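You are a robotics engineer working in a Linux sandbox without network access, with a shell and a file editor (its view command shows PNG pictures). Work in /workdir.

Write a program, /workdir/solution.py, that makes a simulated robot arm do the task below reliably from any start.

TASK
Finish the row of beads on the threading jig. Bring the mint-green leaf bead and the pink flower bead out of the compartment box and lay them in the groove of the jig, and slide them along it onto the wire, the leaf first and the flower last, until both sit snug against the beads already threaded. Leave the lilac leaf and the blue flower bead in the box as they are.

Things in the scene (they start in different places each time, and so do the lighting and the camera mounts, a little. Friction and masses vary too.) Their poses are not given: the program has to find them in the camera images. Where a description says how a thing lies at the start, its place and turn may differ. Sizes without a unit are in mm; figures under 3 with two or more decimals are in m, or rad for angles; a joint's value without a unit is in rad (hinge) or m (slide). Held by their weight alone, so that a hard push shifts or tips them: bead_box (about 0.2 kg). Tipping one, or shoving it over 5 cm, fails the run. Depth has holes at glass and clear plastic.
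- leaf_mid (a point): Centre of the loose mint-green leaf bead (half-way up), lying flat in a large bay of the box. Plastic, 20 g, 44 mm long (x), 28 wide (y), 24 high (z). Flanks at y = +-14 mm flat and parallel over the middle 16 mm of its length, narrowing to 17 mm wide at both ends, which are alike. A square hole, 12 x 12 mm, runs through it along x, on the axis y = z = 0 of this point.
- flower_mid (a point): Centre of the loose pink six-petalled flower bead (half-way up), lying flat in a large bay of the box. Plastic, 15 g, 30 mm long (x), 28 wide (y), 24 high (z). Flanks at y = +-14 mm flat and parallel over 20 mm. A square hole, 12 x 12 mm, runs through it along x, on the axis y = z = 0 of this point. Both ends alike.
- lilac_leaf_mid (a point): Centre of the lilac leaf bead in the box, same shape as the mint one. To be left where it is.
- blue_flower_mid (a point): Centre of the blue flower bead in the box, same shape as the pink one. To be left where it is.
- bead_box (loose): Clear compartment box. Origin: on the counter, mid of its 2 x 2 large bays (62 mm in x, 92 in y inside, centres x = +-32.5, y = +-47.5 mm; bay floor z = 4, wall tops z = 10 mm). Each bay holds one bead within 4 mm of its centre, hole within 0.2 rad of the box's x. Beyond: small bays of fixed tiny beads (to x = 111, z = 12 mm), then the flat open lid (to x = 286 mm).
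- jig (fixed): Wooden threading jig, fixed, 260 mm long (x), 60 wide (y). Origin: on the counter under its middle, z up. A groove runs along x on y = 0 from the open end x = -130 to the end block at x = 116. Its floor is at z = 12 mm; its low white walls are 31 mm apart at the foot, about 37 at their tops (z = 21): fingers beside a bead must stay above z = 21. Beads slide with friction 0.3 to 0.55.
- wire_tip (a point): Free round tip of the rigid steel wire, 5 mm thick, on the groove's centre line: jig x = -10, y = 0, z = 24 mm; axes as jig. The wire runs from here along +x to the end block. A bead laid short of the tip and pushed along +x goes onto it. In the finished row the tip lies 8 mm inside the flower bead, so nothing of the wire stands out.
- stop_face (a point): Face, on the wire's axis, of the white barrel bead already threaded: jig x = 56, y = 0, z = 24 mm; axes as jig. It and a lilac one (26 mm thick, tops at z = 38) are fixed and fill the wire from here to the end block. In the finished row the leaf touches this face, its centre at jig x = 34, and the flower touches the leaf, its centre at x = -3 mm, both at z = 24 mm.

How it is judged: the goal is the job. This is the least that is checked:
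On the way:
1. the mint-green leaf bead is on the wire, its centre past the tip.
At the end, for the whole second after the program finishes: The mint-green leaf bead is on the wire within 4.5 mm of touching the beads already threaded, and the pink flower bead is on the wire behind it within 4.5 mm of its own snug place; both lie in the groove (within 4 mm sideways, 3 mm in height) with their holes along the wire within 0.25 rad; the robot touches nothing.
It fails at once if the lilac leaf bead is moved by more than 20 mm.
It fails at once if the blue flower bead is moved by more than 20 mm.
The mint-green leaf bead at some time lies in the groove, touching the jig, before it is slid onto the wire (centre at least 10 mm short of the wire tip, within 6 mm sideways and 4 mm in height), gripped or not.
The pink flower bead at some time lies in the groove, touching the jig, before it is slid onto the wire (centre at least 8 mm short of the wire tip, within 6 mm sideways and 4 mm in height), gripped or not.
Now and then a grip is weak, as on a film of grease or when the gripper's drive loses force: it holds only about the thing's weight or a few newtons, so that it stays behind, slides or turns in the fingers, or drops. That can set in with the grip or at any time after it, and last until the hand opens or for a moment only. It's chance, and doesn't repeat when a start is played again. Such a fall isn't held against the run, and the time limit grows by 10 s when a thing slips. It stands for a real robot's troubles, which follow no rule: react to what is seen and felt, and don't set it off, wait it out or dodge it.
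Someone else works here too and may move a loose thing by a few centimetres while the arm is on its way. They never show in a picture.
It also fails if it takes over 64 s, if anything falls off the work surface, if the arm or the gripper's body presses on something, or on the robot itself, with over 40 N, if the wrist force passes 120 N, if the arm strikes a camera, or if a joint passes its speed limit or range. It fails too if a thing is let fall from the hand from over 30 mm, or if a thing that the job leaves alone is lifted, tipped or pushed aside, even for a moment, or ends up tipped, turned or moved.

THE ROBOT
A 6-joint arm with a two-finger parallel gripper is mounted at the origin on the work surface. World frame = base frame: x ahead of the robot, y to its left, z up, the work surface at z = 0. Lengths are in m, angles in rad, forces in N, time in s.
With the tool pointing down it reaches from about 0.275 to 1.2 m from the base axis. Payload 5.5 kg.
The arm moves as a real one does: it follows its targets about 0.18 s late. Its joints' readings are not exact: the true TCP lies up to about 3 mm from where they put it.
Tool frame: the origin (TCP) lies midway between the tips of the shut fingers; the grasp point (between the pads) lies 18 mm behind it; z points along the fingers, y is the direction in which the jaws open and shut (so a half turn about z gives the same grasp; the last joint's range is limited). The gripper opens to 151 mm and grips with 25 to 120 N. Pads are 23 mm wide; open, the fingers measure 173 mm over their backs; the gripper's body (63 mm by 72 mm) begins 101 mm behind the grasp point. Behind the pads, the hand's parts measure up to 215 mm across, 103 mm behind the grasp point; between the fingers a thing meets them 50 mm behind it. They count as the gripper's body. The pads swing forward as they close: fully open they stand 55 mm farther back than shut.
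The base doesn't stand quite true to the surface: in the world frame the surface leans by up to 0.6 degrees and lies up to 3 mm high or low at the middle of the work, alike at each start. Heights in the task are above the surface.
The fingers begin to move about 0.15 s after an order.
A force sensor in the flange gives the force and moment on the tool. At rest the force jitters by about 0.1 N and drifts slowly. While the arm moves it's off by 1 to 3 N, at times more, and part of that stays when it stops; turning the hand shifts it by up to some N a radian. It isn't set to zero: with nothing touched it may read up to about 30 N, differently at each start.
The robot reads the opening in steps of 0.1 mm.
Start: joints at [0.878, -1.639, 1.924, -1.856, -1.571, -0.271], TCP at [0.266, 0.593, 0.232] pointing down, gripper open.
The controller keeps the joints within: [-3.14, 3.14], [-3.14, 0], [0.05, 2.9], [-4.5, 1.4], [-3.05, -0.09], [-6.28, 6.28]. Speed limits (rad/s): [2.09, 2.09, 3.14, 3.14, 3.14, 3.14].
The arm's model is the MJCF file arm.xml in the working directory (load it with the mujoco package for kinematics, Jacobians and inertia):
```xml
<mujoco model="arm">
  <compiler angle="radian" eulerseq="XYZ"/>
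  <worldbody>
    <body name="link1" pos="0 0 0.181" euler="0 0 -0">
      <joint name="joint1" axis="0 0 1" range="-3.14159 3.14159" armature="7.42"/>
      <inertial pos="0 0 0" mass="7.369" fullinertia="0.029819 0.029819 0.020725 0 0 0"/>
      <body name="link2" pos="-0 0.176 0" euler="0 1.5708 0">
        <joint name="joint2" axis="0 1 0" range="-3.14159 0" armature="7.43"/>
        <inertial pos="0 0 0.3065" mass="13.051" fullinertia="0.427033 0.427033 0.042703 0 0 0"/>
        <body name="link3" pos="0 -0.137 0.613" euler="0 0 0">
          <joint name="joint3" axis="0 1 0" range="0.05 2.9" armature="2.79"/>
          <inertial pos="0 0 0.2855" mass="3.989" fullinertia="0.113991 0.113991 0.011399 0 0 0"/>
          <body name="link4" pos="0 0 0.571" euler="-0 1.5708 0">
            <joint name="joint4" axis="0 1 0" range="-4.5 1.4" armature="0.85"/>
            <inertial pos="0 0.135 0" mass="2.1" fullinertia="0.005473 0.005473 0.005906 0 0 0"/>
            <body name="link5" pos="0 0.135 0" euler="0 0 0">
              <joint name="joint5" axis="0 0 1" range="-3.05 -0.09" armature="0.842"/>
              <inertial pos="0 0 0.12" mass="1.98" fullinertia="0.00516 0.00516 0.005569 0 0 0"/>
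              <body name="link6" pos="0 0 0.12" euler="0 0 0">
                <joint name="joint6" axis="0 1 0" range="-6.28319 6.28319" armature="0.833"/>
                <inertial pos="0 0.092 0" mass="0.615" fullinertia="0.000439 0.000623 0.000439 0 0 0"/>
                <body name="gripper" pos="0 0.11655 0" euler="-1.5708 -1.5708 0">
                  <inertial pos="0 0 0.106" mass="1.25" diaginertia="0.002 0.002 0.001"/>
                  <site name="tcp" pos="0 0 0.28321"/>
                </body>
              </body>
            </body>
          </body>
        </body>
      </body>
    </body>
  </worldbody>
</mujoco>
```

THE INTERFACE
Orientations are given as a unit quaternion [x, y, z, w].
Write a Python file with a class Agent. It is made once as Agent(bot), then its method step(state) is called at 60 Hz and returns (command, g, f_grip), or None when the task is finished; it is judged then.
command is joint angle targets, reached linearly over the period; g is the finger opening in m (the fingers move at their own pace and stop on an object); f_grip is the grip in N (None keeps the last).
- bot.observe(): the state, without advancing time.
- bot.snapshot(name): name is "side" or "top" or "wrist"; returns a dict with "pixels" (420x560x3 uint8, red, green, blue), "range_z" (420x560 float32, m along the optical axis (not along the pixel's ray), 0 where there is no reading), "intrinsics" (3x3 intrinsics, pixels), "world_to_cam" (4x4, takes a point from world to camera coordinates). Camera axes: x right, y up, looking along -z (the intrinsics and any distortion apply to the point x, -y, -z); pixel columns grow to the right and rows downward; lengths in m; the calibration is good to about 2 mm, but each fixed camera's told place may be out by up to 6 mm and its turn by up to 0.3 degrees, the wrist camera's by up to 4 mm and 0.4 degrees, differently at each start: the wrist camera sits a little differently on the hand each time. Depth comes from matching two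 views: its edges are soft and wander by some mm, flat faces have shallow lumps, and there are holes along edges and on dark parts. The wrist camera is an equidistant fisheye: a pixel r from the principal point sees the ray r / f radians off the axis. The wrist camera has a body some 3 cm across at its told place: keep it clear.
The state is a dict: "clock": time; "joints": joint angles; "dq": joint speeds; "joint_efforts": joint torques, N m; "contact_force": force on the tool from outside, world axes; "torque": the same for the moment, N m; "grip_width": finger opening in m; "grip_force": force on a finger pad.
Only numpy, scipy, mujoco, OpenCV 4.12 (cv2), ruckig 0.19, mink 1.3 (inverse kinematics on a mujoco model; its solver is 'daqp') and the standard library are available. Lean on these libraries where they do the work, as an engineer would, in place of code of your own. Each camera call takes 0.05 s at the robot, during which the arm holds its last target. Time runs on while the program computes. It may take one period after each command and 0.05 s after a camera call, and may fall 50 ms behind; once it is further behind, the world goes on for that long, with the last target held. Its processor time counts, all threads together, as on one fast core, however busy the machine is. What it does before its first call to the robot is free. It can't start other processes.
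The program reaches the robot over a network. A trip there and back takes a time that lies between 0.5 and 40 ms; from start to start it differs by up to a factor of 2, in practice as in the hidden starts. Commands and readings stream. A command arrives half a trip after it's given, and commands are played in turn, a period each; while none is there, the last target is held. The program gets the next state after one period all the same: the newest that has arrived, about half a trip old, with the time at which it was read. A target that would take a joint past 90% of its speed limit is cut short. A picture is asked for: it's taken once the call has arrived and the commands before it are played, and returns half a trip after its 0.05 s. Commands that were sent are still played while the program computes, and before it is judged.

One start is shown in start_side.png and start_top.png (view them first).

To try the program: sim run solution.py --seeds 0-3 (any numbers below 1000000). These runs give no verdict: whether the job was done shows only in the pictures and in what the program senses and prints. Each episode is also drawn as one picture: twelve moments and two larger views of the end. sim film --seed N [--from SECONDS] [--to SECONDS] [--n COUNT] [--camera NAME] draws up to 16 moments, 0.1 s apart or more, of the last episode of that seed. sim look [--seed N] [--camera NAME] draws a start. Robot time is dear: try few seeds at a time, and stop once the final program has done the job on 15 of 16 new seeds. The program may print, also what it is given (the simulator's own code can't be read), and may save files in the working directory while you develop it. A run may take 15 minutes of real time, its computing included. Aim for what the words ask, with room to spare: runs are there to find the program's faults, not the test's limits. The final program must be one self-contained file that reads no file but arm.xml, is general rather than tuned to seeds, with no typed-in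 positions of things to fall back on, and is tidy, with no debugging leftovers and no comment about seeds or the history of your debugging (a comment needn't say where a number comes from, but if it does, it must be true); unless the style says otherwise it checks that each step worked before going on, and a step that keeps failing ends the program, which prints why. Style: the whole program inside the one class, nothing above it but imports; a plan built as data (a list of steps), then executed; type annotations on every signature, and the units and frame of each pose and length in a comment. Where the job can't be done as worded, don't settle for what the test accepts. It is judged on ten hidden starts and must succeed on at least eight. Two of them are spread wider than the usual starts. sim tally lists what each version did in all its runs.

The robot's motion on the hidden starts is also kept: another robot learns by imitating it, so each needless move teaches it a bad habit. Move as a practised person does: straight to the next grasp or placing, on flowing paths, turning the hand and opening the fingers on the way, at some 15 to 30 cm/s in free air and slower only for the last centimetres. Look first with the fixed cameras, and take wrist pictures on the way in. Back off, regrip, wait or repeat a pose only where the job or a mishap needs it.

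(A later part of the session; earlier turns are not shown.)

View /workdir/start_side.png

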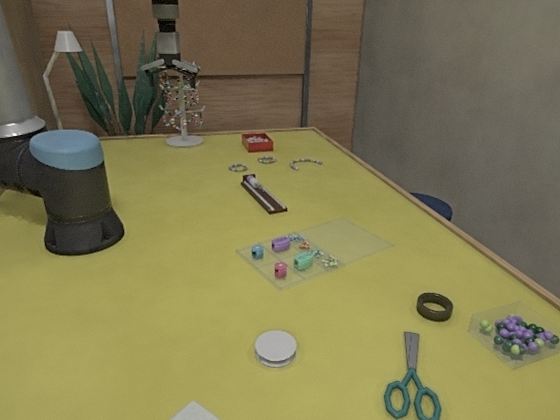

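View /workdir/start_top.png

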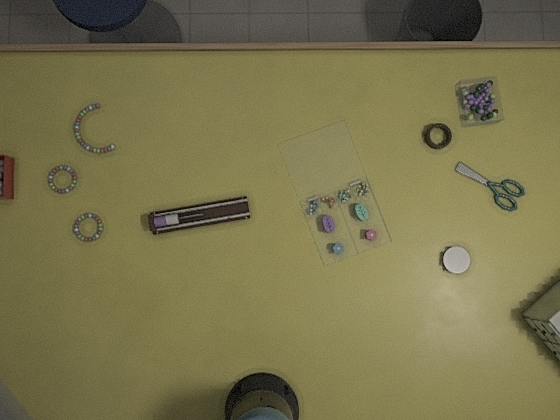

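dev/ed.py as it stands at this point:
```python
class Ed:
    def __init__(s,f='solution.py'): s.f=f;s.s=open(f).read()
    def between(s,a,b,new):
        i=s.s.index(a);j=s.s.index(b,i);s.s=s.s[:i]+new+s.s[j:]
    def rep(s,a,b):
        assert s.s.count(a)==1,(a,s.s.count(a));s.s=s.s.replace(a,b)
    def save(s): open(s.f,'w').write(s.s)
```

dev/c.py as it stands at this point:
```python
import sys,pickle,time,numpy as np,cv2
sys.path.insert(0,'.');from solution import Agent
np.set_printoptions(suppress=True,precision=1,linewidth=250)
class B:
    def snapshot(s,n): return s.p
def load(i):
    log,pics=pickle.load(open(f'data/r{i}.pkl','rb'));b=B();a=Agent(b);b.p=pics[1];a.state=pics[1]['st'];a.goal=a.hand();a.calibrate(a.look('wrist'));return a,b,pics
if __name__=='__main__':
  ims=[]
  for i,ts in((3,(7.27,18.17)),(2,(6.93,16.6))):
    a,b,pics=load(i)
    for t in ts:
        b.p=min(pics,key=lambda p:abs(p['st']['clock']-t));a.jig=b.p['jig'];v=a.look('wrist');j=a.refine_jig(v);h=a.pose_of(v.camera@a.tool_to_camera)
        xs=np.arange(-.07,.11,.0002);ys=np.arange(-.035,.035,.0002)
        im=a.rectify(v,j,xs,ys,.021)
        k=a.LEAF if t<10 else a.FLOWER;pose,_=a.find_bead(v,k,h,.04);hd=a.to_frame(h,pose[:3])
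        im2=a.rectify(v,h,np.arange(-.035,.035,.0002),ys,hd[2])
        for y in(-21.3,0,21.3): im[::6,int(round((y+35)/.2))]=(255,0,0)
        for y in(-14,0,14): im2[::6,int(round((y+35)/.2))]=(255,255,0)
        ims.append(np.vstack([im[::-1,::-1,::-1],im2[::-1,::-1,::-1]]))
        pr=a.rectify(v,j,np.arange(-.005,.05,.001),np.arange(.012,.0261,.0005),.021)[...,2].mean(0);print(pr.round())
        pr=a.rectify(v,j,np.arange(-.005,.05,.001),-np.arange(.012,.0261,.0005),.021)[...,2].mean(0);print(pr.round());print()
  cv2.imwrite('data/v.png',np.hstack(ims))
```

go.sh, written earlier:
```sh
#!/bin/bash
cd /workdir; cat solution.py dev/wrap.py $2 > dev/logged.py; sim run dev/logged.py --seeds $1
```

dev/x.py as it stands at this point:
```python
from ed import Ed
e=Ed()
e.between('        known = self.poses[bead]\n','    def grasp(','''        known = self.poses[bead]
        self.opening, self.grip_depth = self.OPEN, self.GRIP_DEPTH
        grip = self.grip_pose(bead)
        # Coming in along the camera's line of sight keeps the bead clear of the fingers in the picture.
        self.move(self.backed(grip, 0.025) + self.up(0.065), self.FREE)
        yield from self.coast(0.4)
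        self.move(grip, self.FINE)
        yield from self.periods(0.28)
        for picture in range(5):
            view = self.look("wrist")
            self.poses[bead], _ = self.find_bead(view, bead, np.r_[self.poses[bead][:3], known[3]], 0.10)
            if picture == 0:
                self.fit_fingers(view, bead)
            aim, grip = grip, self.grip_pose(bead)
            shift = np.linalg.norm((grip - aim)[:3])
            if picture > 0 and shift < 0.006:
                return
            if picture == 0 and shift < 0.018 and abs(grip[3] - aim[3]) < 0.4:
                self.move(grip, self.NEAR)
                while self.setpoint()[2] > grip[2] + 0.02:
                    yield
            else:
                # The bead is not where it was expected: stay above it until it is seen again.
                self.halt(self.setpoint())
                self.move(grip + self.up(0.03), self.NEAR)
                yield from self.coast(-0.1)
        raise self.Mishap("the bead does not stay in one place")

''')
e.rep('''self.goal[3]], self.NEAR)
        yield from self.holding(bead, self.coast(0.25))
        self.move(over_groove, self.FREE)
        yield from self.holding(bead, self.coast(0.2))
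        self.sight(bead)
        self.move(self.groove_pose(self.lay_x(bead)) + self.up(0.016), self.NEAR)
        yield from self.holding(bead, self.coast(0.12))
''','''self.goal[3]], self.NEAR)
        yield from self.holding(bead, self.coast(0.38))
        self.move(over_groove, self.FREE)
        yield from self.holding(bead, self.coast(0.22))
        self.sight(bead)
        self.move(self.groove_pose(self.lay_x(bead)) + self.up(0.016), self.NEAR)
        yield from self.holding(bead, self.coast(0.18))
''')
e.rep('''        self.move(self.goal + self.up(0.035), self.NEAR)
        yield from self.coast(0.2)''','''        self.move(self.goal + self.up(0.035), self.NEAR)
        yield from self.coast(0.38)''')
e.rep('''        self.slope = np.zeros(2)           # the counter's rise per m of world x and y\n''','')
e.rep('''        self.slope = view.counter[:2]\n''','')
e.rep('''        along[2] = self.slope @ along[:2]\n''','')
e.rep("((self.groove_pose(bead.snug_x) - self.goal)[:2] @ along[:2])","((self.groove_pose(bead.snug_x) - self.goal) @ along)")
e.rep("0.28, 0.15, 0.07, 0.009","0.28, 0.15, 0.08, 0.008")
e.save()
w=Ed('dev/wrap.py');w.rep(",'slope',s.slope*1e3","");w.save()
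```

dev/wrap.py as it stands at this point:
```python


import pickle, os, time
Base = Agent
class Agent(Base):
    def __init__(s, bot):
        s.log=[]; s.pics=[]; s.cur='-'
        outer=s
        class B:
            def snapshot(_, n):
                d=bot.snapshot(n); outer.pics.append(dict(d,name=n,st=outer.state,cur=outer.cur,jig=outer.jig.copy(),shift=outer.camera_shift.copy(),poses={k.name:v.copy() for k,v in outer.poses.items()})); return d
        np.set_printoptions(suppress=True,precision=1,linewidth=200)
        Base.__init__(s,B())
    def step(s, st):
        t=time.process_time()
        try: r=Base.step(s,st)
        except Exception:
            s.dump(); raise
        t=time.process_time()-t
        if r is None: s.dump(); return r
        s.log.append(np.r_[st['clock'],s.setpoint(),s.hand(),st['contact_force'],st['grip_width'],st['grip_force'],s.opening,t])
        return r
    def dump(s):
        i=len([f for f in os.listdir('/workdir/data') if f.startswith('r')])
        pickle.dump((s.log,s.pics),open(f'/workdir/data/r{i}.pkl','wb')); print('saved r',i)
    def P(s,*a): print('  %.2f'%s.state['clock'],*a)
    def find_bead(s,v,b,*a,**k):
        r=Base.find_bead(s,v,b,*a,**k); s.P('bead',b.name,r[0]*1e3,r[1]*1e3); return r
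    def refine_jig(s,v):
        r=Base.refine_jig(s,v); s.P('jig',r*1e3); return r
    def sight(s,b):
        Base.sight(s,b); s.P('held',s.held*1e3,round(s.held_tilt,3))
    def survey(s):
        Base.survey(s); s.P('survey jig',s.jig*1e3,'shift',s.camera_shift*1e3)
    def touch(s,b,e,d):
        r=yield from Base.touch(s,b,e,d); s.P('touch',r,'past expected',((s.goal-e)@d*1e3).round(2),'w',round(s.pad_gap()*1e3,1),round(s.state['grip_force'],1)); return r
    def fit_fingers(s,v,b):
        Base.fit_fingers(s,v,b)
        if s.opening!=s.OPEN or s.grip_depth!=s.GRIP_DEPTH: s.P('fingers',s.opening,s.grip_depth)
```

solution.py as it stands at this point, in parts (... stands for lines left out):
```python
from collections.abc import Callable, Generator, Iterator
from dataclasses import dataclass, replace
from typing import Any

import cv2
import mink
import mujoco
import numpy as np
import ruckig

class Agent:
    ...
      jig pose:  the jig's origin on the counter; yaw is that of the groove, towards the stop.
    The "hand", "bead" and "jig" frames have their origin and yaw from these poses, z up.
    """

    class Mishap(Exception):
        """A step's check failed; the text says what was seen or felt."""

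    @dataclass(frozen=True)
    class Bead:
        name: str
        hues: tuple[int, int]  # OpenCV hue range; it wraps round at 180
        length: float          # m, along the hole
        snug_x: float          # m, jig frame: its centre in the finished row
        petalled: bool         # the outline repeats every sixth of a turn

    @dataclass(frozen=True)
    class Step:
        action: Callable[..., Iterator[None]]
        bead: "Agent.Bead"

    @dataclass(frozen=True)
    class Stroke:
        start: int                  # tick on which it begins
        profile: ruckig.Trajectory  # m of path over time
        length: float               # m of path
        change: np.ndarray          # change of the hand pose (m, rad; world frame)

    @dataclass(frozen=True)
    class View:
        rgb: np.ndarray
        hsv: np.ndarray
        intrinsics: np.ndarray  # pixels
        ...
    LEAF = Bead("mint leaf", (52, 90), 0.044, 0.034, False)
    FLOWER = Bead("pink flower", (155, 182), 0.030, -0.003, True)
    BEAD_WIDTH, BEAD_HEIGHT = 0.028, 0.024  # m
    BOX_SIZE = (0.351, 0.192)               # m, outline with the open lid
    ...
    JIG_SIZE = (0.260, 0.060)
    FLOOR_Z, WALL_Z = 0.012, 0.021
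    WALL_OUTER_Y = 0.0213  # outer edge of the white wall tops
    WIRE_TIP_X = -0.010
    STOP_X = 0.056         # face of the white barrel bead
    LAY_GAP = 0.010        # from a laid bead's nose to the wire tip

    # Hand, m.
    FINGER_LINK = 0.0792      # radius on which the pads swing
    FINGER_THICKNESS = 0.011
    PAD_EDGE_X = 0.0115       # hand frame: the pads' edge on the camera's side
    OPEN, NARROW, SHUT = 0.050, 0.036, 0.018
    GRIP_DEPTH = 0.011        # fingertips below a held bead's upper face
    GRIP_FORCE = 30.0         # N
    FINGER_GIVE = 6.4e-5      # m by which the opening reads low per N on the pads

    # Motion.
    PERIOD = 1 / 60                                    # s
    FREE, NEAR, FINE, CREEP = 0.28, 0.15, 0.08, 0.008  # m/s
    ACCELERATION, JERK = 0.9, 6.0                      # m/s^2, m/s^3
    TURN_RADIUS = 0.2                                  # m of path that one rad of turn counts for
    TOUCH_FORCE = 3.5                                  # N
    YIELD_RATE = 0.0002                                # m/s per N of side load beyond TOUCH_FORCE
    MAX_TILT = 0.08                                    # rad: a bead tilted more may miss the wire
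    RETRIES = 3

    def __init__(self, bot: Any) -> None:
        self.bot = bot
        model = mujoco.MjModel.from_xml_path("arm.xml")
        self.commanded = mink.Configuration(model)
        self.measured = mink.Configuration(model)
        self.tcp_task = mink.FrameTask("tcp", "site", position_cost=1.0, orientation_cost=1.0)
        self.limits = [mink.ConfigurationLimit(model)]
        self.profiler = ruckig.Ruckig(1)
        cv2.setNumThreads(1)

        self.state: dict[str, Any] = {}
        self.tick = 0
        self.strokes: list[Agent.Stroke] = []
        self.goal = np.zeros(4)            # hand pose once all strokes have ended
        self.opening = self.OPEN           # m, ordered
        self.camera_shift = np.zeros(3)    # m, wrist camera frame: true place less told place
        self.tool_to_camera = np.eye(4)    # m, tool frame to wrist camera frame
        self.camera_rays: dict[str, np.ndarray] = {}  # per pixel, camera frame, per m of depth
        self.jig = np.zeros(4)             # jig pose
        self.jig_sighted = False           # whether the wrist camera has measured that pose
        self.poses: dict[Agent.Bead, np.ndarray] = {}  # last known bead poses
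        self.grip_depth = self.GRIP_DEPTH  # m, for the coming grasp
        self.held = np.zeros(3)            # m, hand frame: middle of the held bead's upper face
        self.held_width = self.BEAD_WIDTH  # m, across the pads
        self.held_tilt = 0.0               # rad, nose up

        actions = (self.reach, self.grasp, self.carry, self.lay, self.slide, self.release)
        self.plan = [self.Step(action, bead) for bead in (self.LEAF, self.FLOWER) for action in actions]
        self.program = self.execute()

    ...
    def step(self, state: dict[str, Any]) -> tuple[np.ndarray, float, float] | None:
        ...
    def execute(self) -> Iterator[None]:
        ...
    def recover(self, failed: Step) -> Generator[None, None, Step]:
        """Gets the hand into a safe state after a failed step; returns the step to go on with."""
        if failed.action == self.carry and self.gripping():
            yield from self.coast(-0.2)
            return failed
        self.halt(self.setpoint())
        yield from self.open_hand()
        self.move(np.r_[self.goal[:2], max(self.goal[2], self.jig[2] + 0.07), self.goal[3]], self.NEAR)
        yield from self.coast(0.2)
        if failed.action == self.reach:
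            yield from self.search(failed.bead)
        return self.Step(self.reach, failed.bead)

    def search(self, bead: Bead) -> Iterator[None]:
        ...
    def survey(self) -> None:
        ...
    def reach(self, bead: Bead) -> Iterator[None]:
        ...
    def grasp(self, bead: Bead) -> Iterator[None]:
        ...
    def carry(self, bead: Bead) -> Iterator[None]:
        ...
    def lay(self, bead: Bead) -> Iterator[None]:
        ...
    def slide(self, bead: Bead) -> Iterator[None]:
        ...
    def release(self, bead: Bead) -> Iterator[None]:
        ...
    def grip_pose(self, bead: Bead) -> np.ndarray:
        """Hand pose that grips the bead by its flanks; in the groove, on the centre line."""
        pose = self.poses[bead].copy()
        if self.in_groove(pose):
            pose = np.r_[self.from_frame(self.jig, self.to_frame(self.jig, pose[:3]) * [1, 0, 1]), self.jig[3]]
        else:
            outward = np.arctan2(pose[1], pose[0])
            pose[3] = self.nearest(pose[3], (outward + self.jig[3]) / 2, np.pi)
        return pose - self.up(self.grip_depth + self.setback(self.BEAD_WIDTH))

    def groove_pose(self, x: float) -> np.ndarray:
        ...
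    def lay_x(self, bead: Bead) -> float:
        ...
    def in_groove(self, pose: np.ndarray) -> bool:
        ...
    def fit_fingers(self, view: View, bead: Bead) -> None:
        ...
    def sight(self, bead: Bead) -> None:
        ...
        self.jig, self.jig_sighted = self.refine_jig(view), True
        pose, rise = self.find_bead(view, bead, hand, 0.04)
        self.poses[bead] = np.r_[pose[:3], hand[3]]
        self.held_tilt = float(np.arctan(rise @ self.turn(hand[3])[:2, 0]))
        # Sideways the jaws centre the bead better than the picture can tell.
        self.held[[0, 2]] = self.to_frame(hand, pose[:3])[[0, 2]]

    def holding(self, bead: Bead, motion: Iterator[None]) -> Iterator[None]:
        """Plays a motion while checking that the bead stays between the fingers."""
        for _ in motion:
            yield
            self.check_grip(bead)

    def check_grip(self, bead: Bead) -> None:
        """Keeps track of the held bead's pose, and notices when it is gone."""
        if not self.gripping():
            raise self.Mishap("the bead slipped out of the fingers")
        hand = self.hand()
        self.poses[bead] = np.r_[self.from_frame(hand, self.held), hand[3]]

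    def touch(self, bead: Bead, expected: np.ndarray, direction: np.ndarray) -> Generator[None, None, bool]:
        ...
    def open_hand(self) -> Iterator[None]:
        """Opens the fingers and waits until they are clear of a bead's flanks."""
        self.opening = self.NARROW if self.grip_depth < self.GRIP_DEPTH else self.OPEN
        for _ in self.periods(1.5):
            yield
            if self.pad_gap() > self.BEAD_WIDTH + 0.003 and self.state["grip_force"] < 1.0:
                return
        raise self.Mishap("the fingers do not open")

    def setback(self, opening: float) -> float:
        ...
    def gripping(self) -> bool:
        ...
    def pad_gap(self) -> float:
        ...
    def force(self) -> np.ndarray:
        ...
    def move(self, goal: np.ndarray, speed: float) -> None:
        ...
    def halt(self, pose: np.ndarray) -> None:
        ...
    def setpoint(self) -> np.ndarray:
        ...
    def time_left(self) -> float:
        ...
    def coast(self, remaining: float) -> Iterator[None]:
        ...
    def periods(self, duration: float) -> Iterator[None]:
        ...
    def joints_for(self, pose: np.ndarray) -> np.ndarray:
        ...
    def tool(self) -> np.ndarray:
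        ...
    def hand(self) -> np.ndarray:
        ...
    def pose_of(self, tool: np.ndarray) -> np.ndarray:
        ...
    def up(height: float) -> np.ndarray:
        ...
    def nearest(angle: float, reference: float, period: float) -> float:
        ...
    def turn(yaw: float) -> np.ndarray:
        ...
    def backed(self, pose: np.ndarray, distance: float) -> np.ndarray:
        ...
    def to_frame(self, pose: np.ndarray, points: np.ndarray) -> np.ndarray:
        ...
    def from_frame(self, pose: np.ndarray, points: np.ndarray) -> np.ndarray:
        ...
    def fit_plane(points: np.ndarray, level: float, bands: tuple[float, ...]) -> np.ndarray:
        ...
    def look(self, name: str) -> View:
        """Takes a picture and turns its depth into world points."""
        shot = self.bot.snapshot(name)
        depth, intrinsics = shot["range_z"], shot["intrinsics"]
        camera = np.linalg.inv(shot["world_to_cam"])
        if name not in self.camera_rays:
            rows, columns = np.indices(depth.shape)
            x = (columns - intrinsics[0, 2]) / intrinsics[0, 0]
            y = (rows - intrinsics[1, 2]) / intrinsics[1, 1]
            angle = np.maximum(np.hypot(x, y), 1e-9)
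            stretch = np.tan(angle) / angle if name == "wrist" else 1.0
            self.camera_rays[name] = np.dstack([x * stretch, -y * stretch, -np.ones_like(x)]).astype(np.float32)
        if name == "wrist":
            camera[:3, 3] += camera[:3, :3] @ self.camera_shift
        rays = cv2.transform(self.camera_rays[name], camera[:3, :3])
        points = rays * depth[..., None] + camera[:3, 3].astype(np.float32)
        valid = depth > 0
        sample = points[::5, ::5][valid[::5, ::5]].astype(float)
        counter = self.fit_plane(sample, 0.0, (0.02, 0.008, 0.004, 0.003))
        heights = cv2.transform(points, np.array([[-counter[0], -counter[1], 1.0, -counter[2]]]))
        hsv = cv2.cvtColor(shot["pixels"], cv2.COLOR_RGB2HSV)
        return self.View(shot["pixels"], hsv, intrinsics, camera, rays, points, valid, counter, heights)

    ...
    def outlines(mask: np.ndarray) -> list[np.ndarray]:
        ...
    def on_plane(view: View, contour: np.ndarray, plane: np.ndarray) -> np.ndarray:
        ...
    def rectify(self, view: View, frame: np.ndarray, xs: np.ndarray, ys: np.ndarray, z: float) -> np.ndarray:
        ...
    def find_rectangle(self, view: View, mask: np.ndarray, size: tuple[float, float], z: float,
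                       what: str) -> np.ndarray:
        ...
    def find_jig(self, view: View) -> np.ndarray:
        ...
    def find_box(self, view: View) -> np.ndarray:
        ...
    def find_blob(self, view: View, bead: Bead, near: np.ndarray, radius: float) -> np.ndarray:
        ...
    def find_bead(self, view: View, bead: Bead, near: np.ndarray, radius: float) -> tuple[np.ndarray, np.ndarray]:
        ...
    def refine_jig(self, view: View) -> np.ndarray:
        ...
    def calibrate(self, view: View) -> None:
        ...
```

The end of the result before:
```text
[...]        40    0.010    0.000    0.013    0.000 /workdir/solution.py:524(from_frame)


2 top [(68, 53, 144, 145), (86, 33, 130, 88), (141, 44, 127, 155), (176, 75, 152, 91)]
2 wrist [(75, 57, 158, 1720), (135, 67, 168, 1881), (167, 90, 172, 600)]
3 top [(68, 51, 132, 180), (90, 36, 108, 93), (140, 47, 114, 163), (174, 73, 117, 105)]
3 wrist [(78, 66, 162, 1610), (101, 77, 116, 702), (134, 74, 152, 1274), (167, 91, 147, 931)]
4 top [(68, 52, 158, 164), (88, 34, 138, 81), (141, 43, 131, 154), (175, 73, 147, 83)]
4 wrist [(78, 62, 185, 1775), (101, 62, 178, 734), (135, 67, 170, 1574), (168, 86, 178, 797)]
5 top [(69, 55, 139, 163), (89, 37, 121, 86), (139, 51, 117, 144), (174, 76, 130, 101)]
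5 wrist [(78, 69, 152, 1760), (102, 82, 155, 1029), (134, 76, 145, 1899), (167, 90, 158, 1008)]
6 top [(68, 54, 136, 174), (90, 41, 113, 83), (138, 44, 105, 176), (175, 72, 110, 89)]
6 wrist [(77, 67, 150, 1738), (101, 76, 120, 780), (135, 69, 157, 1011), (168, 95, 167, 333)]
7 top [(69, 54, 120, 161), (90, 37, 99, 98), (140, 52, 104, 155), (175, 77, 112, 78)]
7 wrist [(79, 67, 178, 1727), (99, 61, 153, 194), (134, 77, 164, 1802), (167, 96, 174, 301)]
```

```bash
cd /workdir; sed -i 's/(52, 90)/(52, 88)/; s/sample = points\[::5, ::5\]\[valid\[::5, ::5\]\]/sample = points[::7, ::7][valid[::7, ::7]]/' solution.py
cat > dev/drop.py <<'E'

Logged = Agent
class Agent(Logged):
    done=None; until=-1
    def carry(s,b):
        if s.done is None: s.done=set(); s.rng=np.random.default_rng(int(abs(s.jig[0])*1e6))
        d0=np.linalg.norm(s.goal[:2]-s.groove_pose(s.lay_x(b))[:2]); frac=s.rng.uniform(.05,.95)
        for _ in Logged.carry(s,b):
            d=np.linalg.norm(s.setpoint()[:2]-s.groove_pose(s.lay_x(b))[:2])
            if b not in s.done and d<d0*(1-frac):
                s.done.add(b); s.until=s.tick+7; s.P('INJECT drop',b.name,round(frac,2))
            yield
    def step(s,st):
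        r=Logged.step(s,st)
        if r and s.tick<s.until: return r[0],.033,r[2]
        return r
E
dev/go.sh 6-9 dev/drop.py
```

```text
seed 6: ran (14.55 s)
  peaks (forces smoothed over 0.04 s; joint_speed as a share of its limit): {'wrist_N': 10.74, 'joint_speed': 0.42}
  printed:
      0.00 survey jig [ 581.6  117.9    0.  1481.1] shift [ 0.1  1.3 -3. ]
      3.33 bead mint leaf [ 385.8 -183.6   28.8  310.3] [-0.2 -8.3]
      3.83 bead mint leaf [ 386.3 -183.6   28.7  315.3] [1.  2.4]
      5.82 INJECT drop mint leaf 0.6
    6.2 s: carry (mint leaf): the bead slipped out of the fingers
      7.35 bead mint leaf [ 528.3   -8.4   23.1 1295.4] [-10.9  10.5]
    7.3 s: reach (mint leaf): there is no room for the fingers beside the bead
      8.31 bead mint leaf [ 528.1   -9.6   22.5 1226.9] [-4.9 21.2]
      9.17 bead mint leaf [ 528.5   -8.2   22.6 1272.1] [-4.2  7.3]
    9.2 s: reach (mint leaf): there is no room for the fingers beside the bead
      10.32 bead mint leaf [ 527.8   -9.3   22.6 1287.8] [13.8 10.6]
      11.18 bead mint leaf [ 528.8   -8.    22.5 1293.2] [1.7 0.8]
    11.2 s: reach (mint leaf): there is no room for the fingers beside the bead
      12.32 bead mint leaf [ 528.1   -9.2   22.4 1279.1] [-5.8 15. ]
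      13.18 bead mint leaf [ 528.7   -8.    22.5 1270.1] [7.2 0.2]
    13.2 s: reach (mint leaf): there is no room for the fingers beside the bead
    Giving up: 4 failures of reach (mint leaf): there is no room for the fingers beside the bead
    saved r 8
seed 7: ran (26.22 s)
  peaks (forces smoothed over 0.04 s; joint_speed as a share of its limit): {'wrist_N': 10.05, 'joint_speed': 0.36}
  printed:
      0.00 survey jig [ 458.   129.    -0.  1738.9] shift [ 2.4  0.8 -1.6]
      3.31 bead mint leaf [ 481.6 -178.8   26.5 -555.4] [-3.4 -9.5]
      3.83 bead mint leaf [ 482.2 -178.8   26.7 -562.6] [-0.4  3.8]
      6.53 INJECT drop mint leaf 0.87
      6.77 jig [ 461.5  126.1   -2.7 1765.4]
      6.77 bead mint leaf [ 465.5   64.3   46.8 1524.1] [38.9  0.2]
      6.77 held [ 1.6  0.  -6.7] 0.002
    6.9 s: carry (mint leaf): the bead slipped out of the fingers
      7.88 bead mint leaf [  474.8    68.3    37.  -1446.7] [-310.9  -27.6]
      8.39 bead mint leaf [  474.9    68.9    36.9 -1467.9] [-327.4  -45.8]
    9.2 s: grasp (mint leaf): the fingers closed to 30.9 mm
      10.25 bead mint leaf [  472.3    68.1    33.7 -1397.9] [-5.4 -3.7]
      10.77 bead mint leaf [  472.3    68.     33.8 -1386.9] [-3.1 -2.1]
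      13.49 touch True past expected 0.11 w 28.1 30.1
      13.89 bead mint leaf [  455.1   160.2    33.7 -1368.5] [-5.1  6.6]
    13.9 s: mint leaf threaded, seen 0.6 mm from its place
      15.90 bead pink flower [ 536.1 -206.8   26.  2667.9] [ 2.3 -2.2]
      16.41 bead pink flower [ 536.5 -206.6   26.2 2680.5] [-7.3 17.6]
      17.97 INJECT drop pink flower 0.19
    18.3 s: carry (pink flower): the bead slipped out of the fingers
      19.40 bead pink flower [ 522.5 -122.1   28.6  243.1] [-120.7 -144.3]
    19.4 s: reach (pink flower): there is no room for the fingers beside the bead
      20.32 bead pink flower [ 522.  -121.8   27.9  267.7] [ -75.1 -135.4]
      21.16 bead pink flower [ 522.5 -122.    28.4  272.7] [ -97.8 -132.8]
    21.2 s: reach (pink flower): there is no room for the fingers beside the bead
      22.17 bead pink flower [ 521.9 -121.9   27.9  244.8] [ -91.6 -154.4]
      23.01 bead pink flower [ 522.5 -122.    28.4  263.9] [-103.  -144.8]
    23.0 s: reach (pink flower): there is no room for the fingers beside the bead
      24.02 bead pink flower [ 521.9 -122.1   28.   253. ] [ -87.8 -129.6]
      24.87 bead pink flower [ 522.4 -122.    28.4  264. ] [-107.2 -141.3]
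    24.9 s: reach (pink flower): there is no room for the fingers beside the bead
    Giving up: 4 failures of reach (pink flower): there is no room for the fingers beside the bead
    saved r 9
seed 8: ran (23.11 s)
  peaks (forces smoothed over 0.04 s; joint_speed as a share of its limit): {'wrist_N': 10.29, 'joint_speed': 0.32}
  printed:
      0.00 survey jig [ 555.   100.6   -0.  1495.3] shift [ 2.4  1.6 -1.2]
      3.37 bead mint leaf [ 548.  -156.2   27.5  109.7] [-1.2  1.9]
      3.88 bead mint leaf [ 548.4 -155.4   27.3  102. ] [3.7 1.9]
      6.03 INJECT drop mint leaf 0.88
      6.17 jig [ 556.2   98.    -1.8 1494.4]
      6.17 bead mint leaf [ 552.    26.7   65.3 1295.9] [11.5 -4.3]
      6.17 held [ 1.5  0.  11.7] -0.001
    6.4 s: carry (mint leaf): the bead slipped out of the fingers
      7.44 bead mint leaf [ 551.5   47.2   34.7 1563.1] [7.  2.3]
      8.31 bead mint leaf [ 551.4   47.6   34.6 1540.9] [ 2.9 -3.5]
      11.22 touch True past expected 0.53 w 28.0 30.1
      11.62 bead mint leaf [ 559.4  132.9   34.1 1546. ] [-1.9  5.1]
    11.6 s: mint leaf threaded, seen 1.0 mm from its place
      13.48 bead pink flower [ 495.4 -260.5   28.2  175.3] [-10.3  -2.5]
      13.99 bead pink flower [ 496.  -259.7   27.9  162.7] [-12.2   1.5]
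      16.29 INJECT drop pink flower 0.87
      16.44 jig [ 556.2   98.5   -1.8 1489.1]
      16.44 bead pink flower [ 546.3   18.9   63.6 1320.1] [-0.3 -8.6]
      16.44 held [ 1.1  0.  11.8] -0.008
    16.6 s: carry (pink flower): the bead slipped out of the fingers
      17.74 bead pink flower [ 552.7   52.6   34.6 1385.7] [-14.1  11.8]
      18.60 bead pink flower [ 552.8   53.1   34.5 1439. ] [-10.5  11.9]
      20.96 touch True past expected 0.37 w 28.1 30.0
      21.36 bead pink flower [ 556.1   96.    34.2 1469.4] [ -0.2 -12.7]
    21.4 s: pink flower threaded, seen 0.5 mm from its place
    Done: both beads are snug on the wire.
    saved r 10
seed 9: ran (25.05 s)
  peaks (forces smoothed over 0.04 s; joint_speed as a share of its limit): {'wrist_N': 14.17, 'joint_speed': 0.32}
  printed:
      0.00 survey jig [ 639.4  168.8    0.  1825.8] shift [0.5 0.1 1.5]
      3.28 bead mint leaf [ 511.  -145.6   30.2  166.1] [-5.7 -0.3]
      3.77 bead mint leaf [ 510.8 -145.4   30.2  154.4] [  1.4 -13.5]
      6.15 INJECT drop mint leaf 0.91
      6.27 jig [ 638.5  163.6   -0.3 1822.3]
      6.27 bead mint leaf [  633.2    93.1    65.5 -1512.7] [17.5  3.9]
      6.27 held [ 0.8  0.  11.5] 0.003
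    6.5 s: carry (mint leaf): the bead slipped out of the fingers
      7.58 bead mint leaf [  649.6   115.2    35.9 -1395.7] [ 6.3 -8. ]
      8.43 bead mint leaf [  649.7   115.4    36.  -1408.5] [-5.6  2.7]
      11.20 touch True past expected -0.48 w 28.1 29.9
      11.60 bead mint leaf [  631.1   197.     35.7 -1368. ] [-4.1  8.2]
    11.6 s: mint leaf threaded, seen 0.1 mm from its place
      13.61 bead pink flower [ 539.7 -235.1   30.2  461.9] [-12.4 -23.7]
      14.12 bead pink flower [ 540.2 -234.8   30.2  451.2] [-17.4  -4.3]
      16.25 INJECT drop pink flower 0.63
    16.6 s: carry (pink flower): the bead slipped out of the fingers
      17.78 bead pink flower [ 623.6   23.    24.5 1499.2] [  5.5 -26.6]
      17.78 fingers 0.036 0.007655845270238419
      18.68 bead pink flower [ 623.9   23.2   24.6 1525.2] [6.5 1.6]
      20.52 jig [ 638.   164.6   -0.2 1818.1]
      20.52 bead pink flower [ 639.8   88.6   64.7 1706.8] [ 8.6 -2.5]
      20.52 held [0.5 0.  7.8] -0.004
      20.82 jig [ 637.9  164.8   -0.2 1818.2]
      20.82 bead pink flower [ 646.9  124.8   63.6 1802.6] [5.8 1.8]
      20.82 held [0.4 0.  7.8] 0.0
      21.81 touch True past expected 0.06 w 27.6 30.6
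      22.88 touch True past expected -0.52 w 27.5 30.1
      23.29 bead pink flower [ 639.2  161.2   35.7 1809. ] [-5.4  2.5]
    23.3 s: pink flower threaded, seen 0.8 mm from its place
    Done: both beads are snug on the wire.
    saved r 11
seed 6 drawn, picture: /workdir/pics/film_15_6.png
seed 7 drawn, picture: /workdir/pics/film_15_7.png
seed 8 drawn, picture: /workdir/pics/film_15_8.png
seed 9 drawn, picture: /workdir/pics/film_15_9.png
4 run
```

```bash
cd /workdir; python - <<'E'
import pickle,cv2,numpy as np
I=[]
for i,t in((8,7.35),(9,7.88),(9,19.4),(9,20.32),(11,17.78),(10,7.44)):
    log,pics=pickle.load(open(f'data/r{i}.pkl','rb'));p=min(pics,key=lambda p:abs(p['st']['clock']-t));I.append(p['pixels'][...,::-1])
cv2.imwrite('data/v.png',np.vstack([np.hstack(I[k:k+3]) for k in (0,3)]))
E
```

View /workdir/data/v.png

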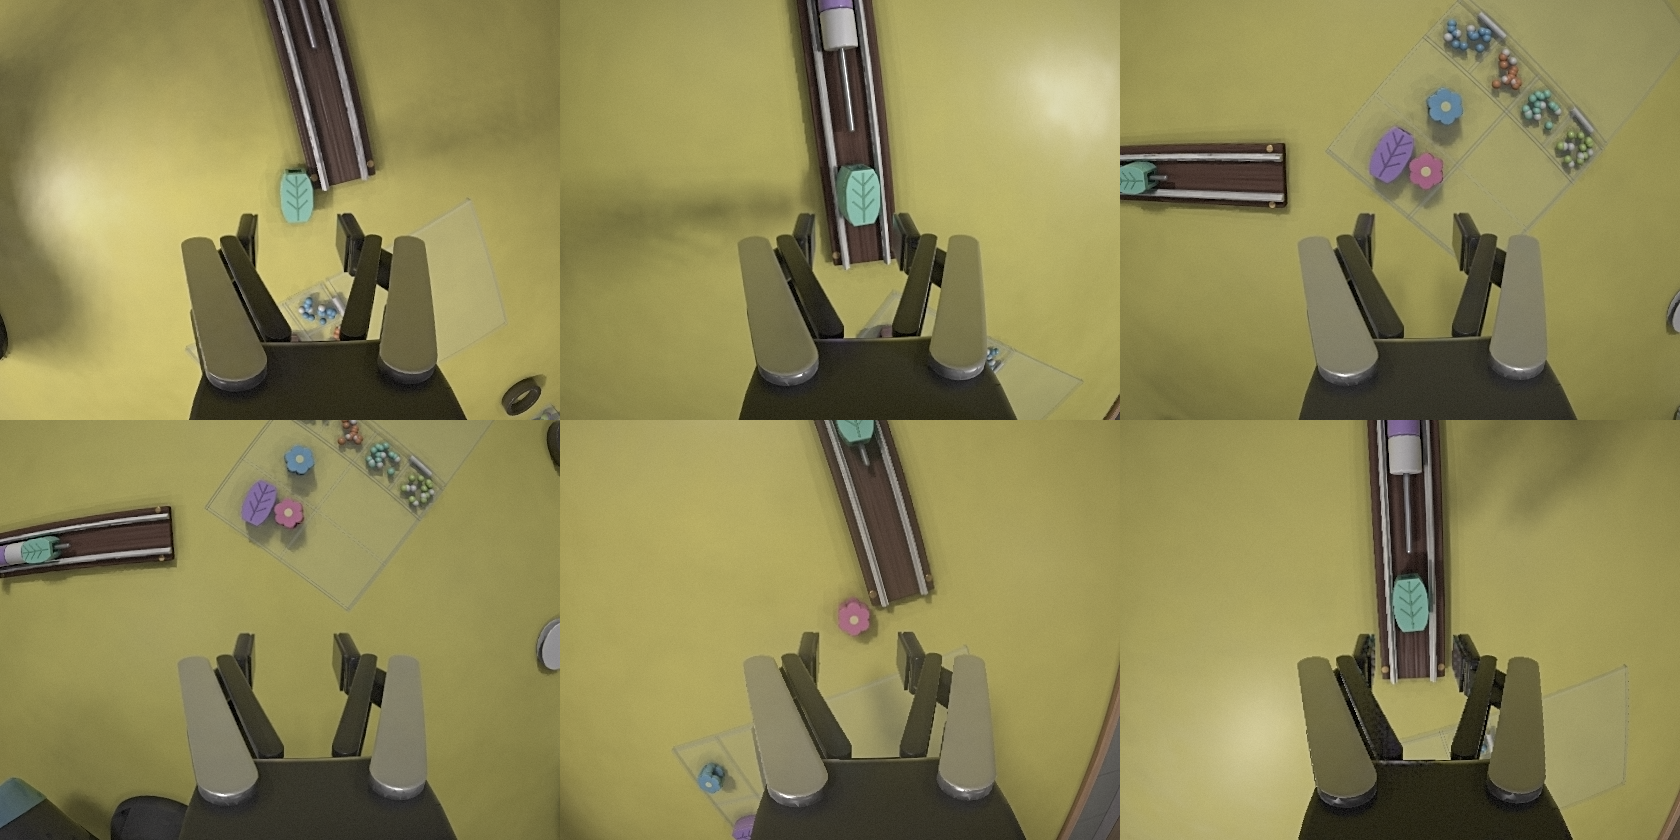

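```bash
cd /workdir; cat > dev/x.py <<'E'
from ed import Ed
e=Ed()
e.rep('from dataclasses import dataclass, replace\n','from dataclasses import dataclass, replace\nfrom itertools import product\n')
e.rep('''    @dataclass(frozen=True)
    class Stroke:''','''    @dataclass(frozen=True)
    class Grip:
        """How to take hold of a bead; the defaults suit one with room all round."""
        width: float = 0.028    # m, of the bead between the pads
        opening: float = 0.050  # m, on the way down
        depth: float = 0.011    # m, fingertips below the bead's upper face
        speed: float = 0.08     # m/s, on the way down
        offset: tuple[float, float] = (0.0, 0.0)  # m, world x and y, from the bead's middle
        turn: float = 0.0       # rad, from the hole to the hand's x axis: a quarter turn grips the ends

    @dataclass(frozen=True)
    class Stroke:''')
e.rep('''    OPEN, NARROW, SHUT = 0.050, 0.036, 0.018
    GRIP_DEPTH = 0.011        # fingertips below a held bead's upper face
''','''    SHUT = 0.018              # opening ordered to grip; reached only if the bead is gone
''')
e.rep("    TURN_RADIUS = 0.2 ","    CARRY_HEIGHT = 0.042                               # m from the counter to a carried bead's underside\n    TURN_RADIUS = 0.2 ")
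e.rep("        self.opening = self.OPEN           # m, ordered\n","        self.grip = self.Grip()\n        self.opening = self.grip.opening   # m, ordered\n")
e.rep("        self.grip_depth = self.GRIP_DEPTH  # m, for the coming grasp\n","")
e.rep("        self.held_tilt = 0.0               # rad, nose up\n","        self.held_tilt = 0.0               # rad, nose up\n        self.clearing = np.zeros(3)        # m, world frame: free counter near a hemmed-in bead\n")
e.rep('''        if failed.action == self.carry and self.gripping():
            yield from self.coast(-0.2)
            return failed
        self.halt(self.setpoint())
''','''        self.halt(self.setpoint())
        if failed.action == self.carry and self.gripping():
            yield from self.periods(0.3)
            return failed
''')
e.between('        known = self.poses[bead]\n','    def lay(','''        known_yaw = self.poses[bead][3]
        self.grip = self.Grip()
        self.opening = self.grip.opening
        goal = self.grip_pose(bead)
        # Coming in along the camera's line of sight keeps the bead clear of the fingers in the picture.
        self.move(self.backed(goal, 0.025) + self.up(0.065), self.FREE)
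        yield from self.coast(0.4)
        self.move(goal, self.FINE)
        yield from self.periods(0.28)
        for picture in range(5):
            view = self.look("wrist")
            self.poses[bead], rise = self.find_bead(view, bead, np.r_[self.poses[bead][:3], known_yaw], 0.10)
            if picture == 0:
                self.grip = self.choose_grip(view, bead, rise)
                self.opening = self.grip.opening
            aim, goal = goal, self.grip_pose(bead)
            shift, turn = np.linalg.norm((goal - aim)[:3]), abs(goal[3] - aim[3])
            if picture > 0 and shift < 0.006 and turn < 0.3:
                return
            if picture == 0 and shift < 0.018 and turn < 0.4 and self.grip == self.Grip():
                self.move(goal, self.NEAR)
                while self.setpoint()[2] > goal[2] + 0.02:
                    yield
            else:
                # Things are not as expected: stay above the bead until it has been seen again.
                self.halt(self.setpoint())
                self.move(goal + self.up(0.03), self.FREE)
                yield from self.coast(-0.1)
        raise self.Mishap("the bead does not stay in one place")

    def grasp(self, bead: Bead) -> Iterator[None]:
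        """Lowers the fingers beside the bead, closes them, and checks the width held."""
        self.move(self.grip_pose(bead), self.grip.speed)
        rest = self.force()
        while self.time_left() > 0:
            yield
            if (self.force() - rest)[2] > 2 * self.TOUCH_FORCE:
                self.halt(self.hand() + self.up(0.008))
                raise self.Mishap("the fingers met something on the way down")
        self.opening = self.SHUT
        for _ in self.periods(0.8):
            yield
            if self.state["grip_force"] > 0.8 * self.GRIP_FORCE:
                break
        yield from self.periods(0.05)
        self.held_width, self.held_tilt = self.pad_gap(), 0.0
        self.held = self.to_frame(self.goal, self.poses[bead][:3]) * [1, 0, 1]
        if self.grip.turn and self.held_width > self.BEAD_HEIGHT:
            yield from self.set_aside(bead)
            raise self.Mishap("the bead was hemmed in, and is now in the open for a grip on its flanks")
        if bead.petalled and abs(self.held_width - bead.length) < 0.0007:
            self.poses[bead][3] += np.pi / 2
            raise self.Mishap("the fingers closed on the bead's ends")
        if not self.BEAD_HEIGHT - 0.001 < self.held_width < self.BEAD_WIDTH + 0.001:
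            raise self.Mishap(f"the fingers closed to {self.held_width * 1000:.1f} mm")

    def carry(self, bead: Bead) -> Iterator[None]:
        """Takes the bead over the groove, short of the wire, and lines it up from pictures."""
        if self.in_groove(self.poses[bead]):
            return
        yield from self.ferry(bead, self.groove_pose(self.lay_x(bead)) + self.up(self.CARRY_HEIGHT - self.FLOOR_Z))
        self.sight(bead)
        self.move(self.groove_pose(self.lay_x(bead)) + self.up(0.016), self.NEAR)
        yield from self.holding(bead, self.coast(0.18))
        self.sight(bead)

''')
e.rep('''            pose[3] = self.nearest(pose[3], (outward + self.jig[3]) / 2, np.pi)
        return pose - self.up(self.grip_depth + self.setback(self.BEAD_WIDTH))''','''            pose[3] = self.nearest(pose[3] + self.grip.turn, (outward + self.jig[3]) / 2, np.pi)
        return pose + np.r_[self.grip.offset, -self.grip.depth - self.setback(self.grip.width), 0.0]''')
e.rep('''"""Hand pose that grips the bead by its flanks; in the groove, on the centre line."""''','''"""Hand pose for the chosen grip on the bead; in the groove, on the centre line."""''')
e.between('    def fit_fingers(','    def holding(','''    def choose_grip(self, view: View, bead: Bead, rise: np.ndarray) -> Grip:
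        """The first grip, from the plainest on, whose fingers miss what lies around the bead."""
        pose, plain = self.poses[bead], self.Grip()
        own = self.find_blob(view, bead, pose, 0.04) | (view.valid & (view.points[..., 2] > pose[2] + 0.03))
        others = view.valid & (view.heights > 0.008) & (cv2.dilate(own.astype(np.uint8), np.ones((9, 9))) == 0)
        around = view.points[others]
        around = around[np.linalg.norm(around[:, :2] - pose[:2], axis=1) < 0.06]
        holds = [(0.0, self.BEAD_WIDTH)] + ([] if self.in_groove(pose) else [(np.pi / 2, bead.length)])
        spare = plain.opening - plain.width  # m of opening beyond the bead
        for least_depth, (turn, width), play, shift in product(
                (0.009, 0.005), holds, (spare, 0.008), (0.0, -0.005, 0.005, -0.010, 0.010)):
            offset = shift * self.turn(pose[3] + turn)[:2, 0]
            x, y, z = self.to_frame(pose + np.r_[offset, 0.0, turn], around).T  # m, hand's axes, from the upper face
            beneath = (np.abs(x) < self.PAD_EDGE_X + 0.002) & (np.abs(y) < (width + play) / 2 + self.FINGER_THICKNESS + 0.002)
            levels = np.sort(z[beneath])[:-8]  # the highest few may be noise
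            depth = min(plain.depth, -levels[-1] - 0.003) if levels.size else plain.depth
            if depth < least_depth:
                continue
            if (turn, play, shift) == (0.0, spare, 0.0) and depth == plain.depth and np.linalg.norm(rise) < 0.15:
                return plain
            if turn:
                self.clearing = self.find_clearing(view, pose)
            return self.Grip(width, width + play, float(depth), plain.speed / 3, tuple(offset), turn)
        raise self.Mishap("there is no room for the fingers beside the bead")

    def ferry(self, bead: Bead, goal: np.ndarray) -> Iterator[None]:
        """Lifts the held bead to a hand pose's height and takes it there; ends while slowing down."""
        self.move(np.r_[self.goal[:2], max(self.goal[2], goal[2]), self.goal[3]], self.NEAR)
        yield from self.holding(bead, self.coast(0.38))
        self.move(goal, self.FREE)
        yield from self.holding(bead, self.coast(0.22))

    def set_aside(self, bead: Bead) -> Iterator[None]:
        """Sets the held bead down on the free patch of counter."""
        down = np.r_[self.clearing + [0.0, 0.0, self.BEAD_HEIGHT - self.held[2]], self.goal[3]]  # hand pose
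        yield from self.ferry(bead, down + self.up(self.CARRY_HEIGHT))
        self.move(down + self.up(0.008), self.NEAR)
        yield from self.holding(bead, self.coast(-0.1))
        yield from self.touch(bead, down, self.up(-1.0))

    def sight(self, bead: Bead) -> None:
        """Measures the held bead and the jig in one picture, so that camera errors cancel."""
        view = self.look("wrist")
        hand = self.pose_of(view.camera @ self.tool_to_camera)
        width, self.held_width = self.held_width, np.inf  # it counts as lost unless it is seen in the hand
        pose, rise = self.find_bead(view, bead, hand, 0.04)
        self.poses[bead] = np.r_[pose[:3], hand[3]]
        if pose[2] < hand[2]:
            raise self.Mishap("the bead is below the fingers")
        # Sideways the jaws centre the bead better than the picture can tell.
        self.held[[0, 2]] = self.to_frame(hand, pose[:3])[[0, 2]]
        self.held_width, self.held_tilt = width, float(np.arctan(rise @ self.turn(hand[3])[:2, 0]))
        self.jig, self.jig_sighted = self.refine_jig(view), True

''')
e.rep("self.poses[bead] = np.r_[self.from_frame(hand, self.held), hand[3]]","self.poses[bead] = np.r_[self.from_frame(hand, self.held), hand[3] - self.grip.turn]")
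e.between('        self.opening = self.NARROW if','        raise self.Mishap("the fingers do not open")','''        self.opening = self.grip.opening
        for _ in self.periods(1.5):
            yield
            if self.pad_gap() > self.grip.width + 0.003 and self.state["grip_force"] < 1.0:
                return
''')
e.rep('''    def refine_jig(''','''    def find_clearing(self, view: View, near: np.ndarray) -> np.ndarray:
        """The point of bare counter (m, world frame) nearest a pose that has room for an open hand."""
        bare = cv2.medianBlur((view.valid & (np.abs(view.heights) < 0.004)).astype(np.uint8), 5)
        room = cv2.distanceTransform(np.pad(bare, 1), cv2.DIST_L2, 5)[1:-1, 1:-1]  # pixels
        free = view.points[view.valid & (room > 0.05 * view.intrinsics[0, 0] / view.camera[2, 3])]
        if free.size == 0:
            raise self.Mishap("there is no free place to set the bead down")
        spot = free[np.argmin(np.linalg.norm(free[:, :2] - near[:2], axis=1)), :2]
        return np.r_[spot, view.counter @ [*spot, 1.0]]

    def refine_jig(''')
e.save()
w=Ed('dev/wrap.py');w.s=w.s[:w.s.index('    def fit_fingers')]+'''    def choose_grip(s,*a):
        r=Base.choose_grip(s,*a)
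        if r!=s.Grip(): s.P(r,s.clearing*1e3)
        return r
''';w.save()
E
python dev/x.py; cat > dev/f.py <<'E'
from c import *
for i,t,k in((8,7.35,0),(9,7.88,0),(9,19.4,1),(11,17.78,1),(10,7.44,0),(10,3.37,0),(10,13.48,1)):
    a,b,pics=load(i);b.p=min(pics,key=lambda p:abs(p['st']['clock']-t));k=(a.LEAF,a.FLOWER)[k];a.jig=b.p['jig']
    t0=time.process_time();v=a.look('wrist');a.poses[k],r=a.find_bead(v,k,b.p['poses'][k.name],.1)
    try:print(a.choose_grip(v,k,r),a.clearing*1e3,a.poses[k]*1e3,time.process_time()-t0)
    except a.Mishap as m:print(m)
E
python dev/f.py
```

```text
Agent.Grip(width=0.028, opening=0.05, depth=0.011, speed=0.02666666666666667, offset=(np.float64(-0.0027195998492107816), np.float64(-0.009623085610144631)), turn=0.0) [0. 0. 0.] [ 528.3   -8.4   23.1 1295.4] 0.03349424499999998
Agent.Grip(width=0.028, opening=0.05, depth=0.011, speed=0.02666666666666667, offset=(np.float64(0.0), np.float64(-0.0)), turn=0.0) [0. 0. 0.] [  474.8    68.3    37.  -1446.7] 0.029979552999999992
Agent.Grip(width=0.03, opening=0.052000000000000005, depth=0.011, speed=0.02666666666666667, offset=(np.float64(0.0012033386949994323), np.float64(-0.004853037809982224)), turn=1.5707963267948966) [576.   -7.2  -3.7] [ 522.5 -122.1   28.6  243.1] 0.03759955599999998
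Agent.Grip(width=0.028, opening=0.05, depth=0.011, speed=0.02666666666666667, offset=(np.float64(-0.00035792522683675027), np.float64(-0.004987172498720479)), turn=0.0) [0. 0. 0.] [ 623.6   23.    24.5 1499.2] 0.026390903000000243
Agent.Grip(width=0.028, opening=0.05, depth=0.011, speed=0.08, offset=(0.0, 0.0), turn=0.0) [0. 0. 0.] [ 551.5   47.2   34.7 1563.1] 0.029262103000000206
Agent.Grip(width=0.028, opening=0.05, depth=0.011, speed=0.08, offset=(0.0, 0.0), turn=0.0) [0. 0. 0.] [ 548.  -156.2   27.5  109.7] 0.028382543000000204
Agent.Grip(width=0.028, opening=0.05, depth=0.011, speed=0.08, offset=(0.0, 0.0), turn=0.0) [0. 0. 0.] [ 495.4 -260.5   28.2  175.3] 0.02462351000000007
```

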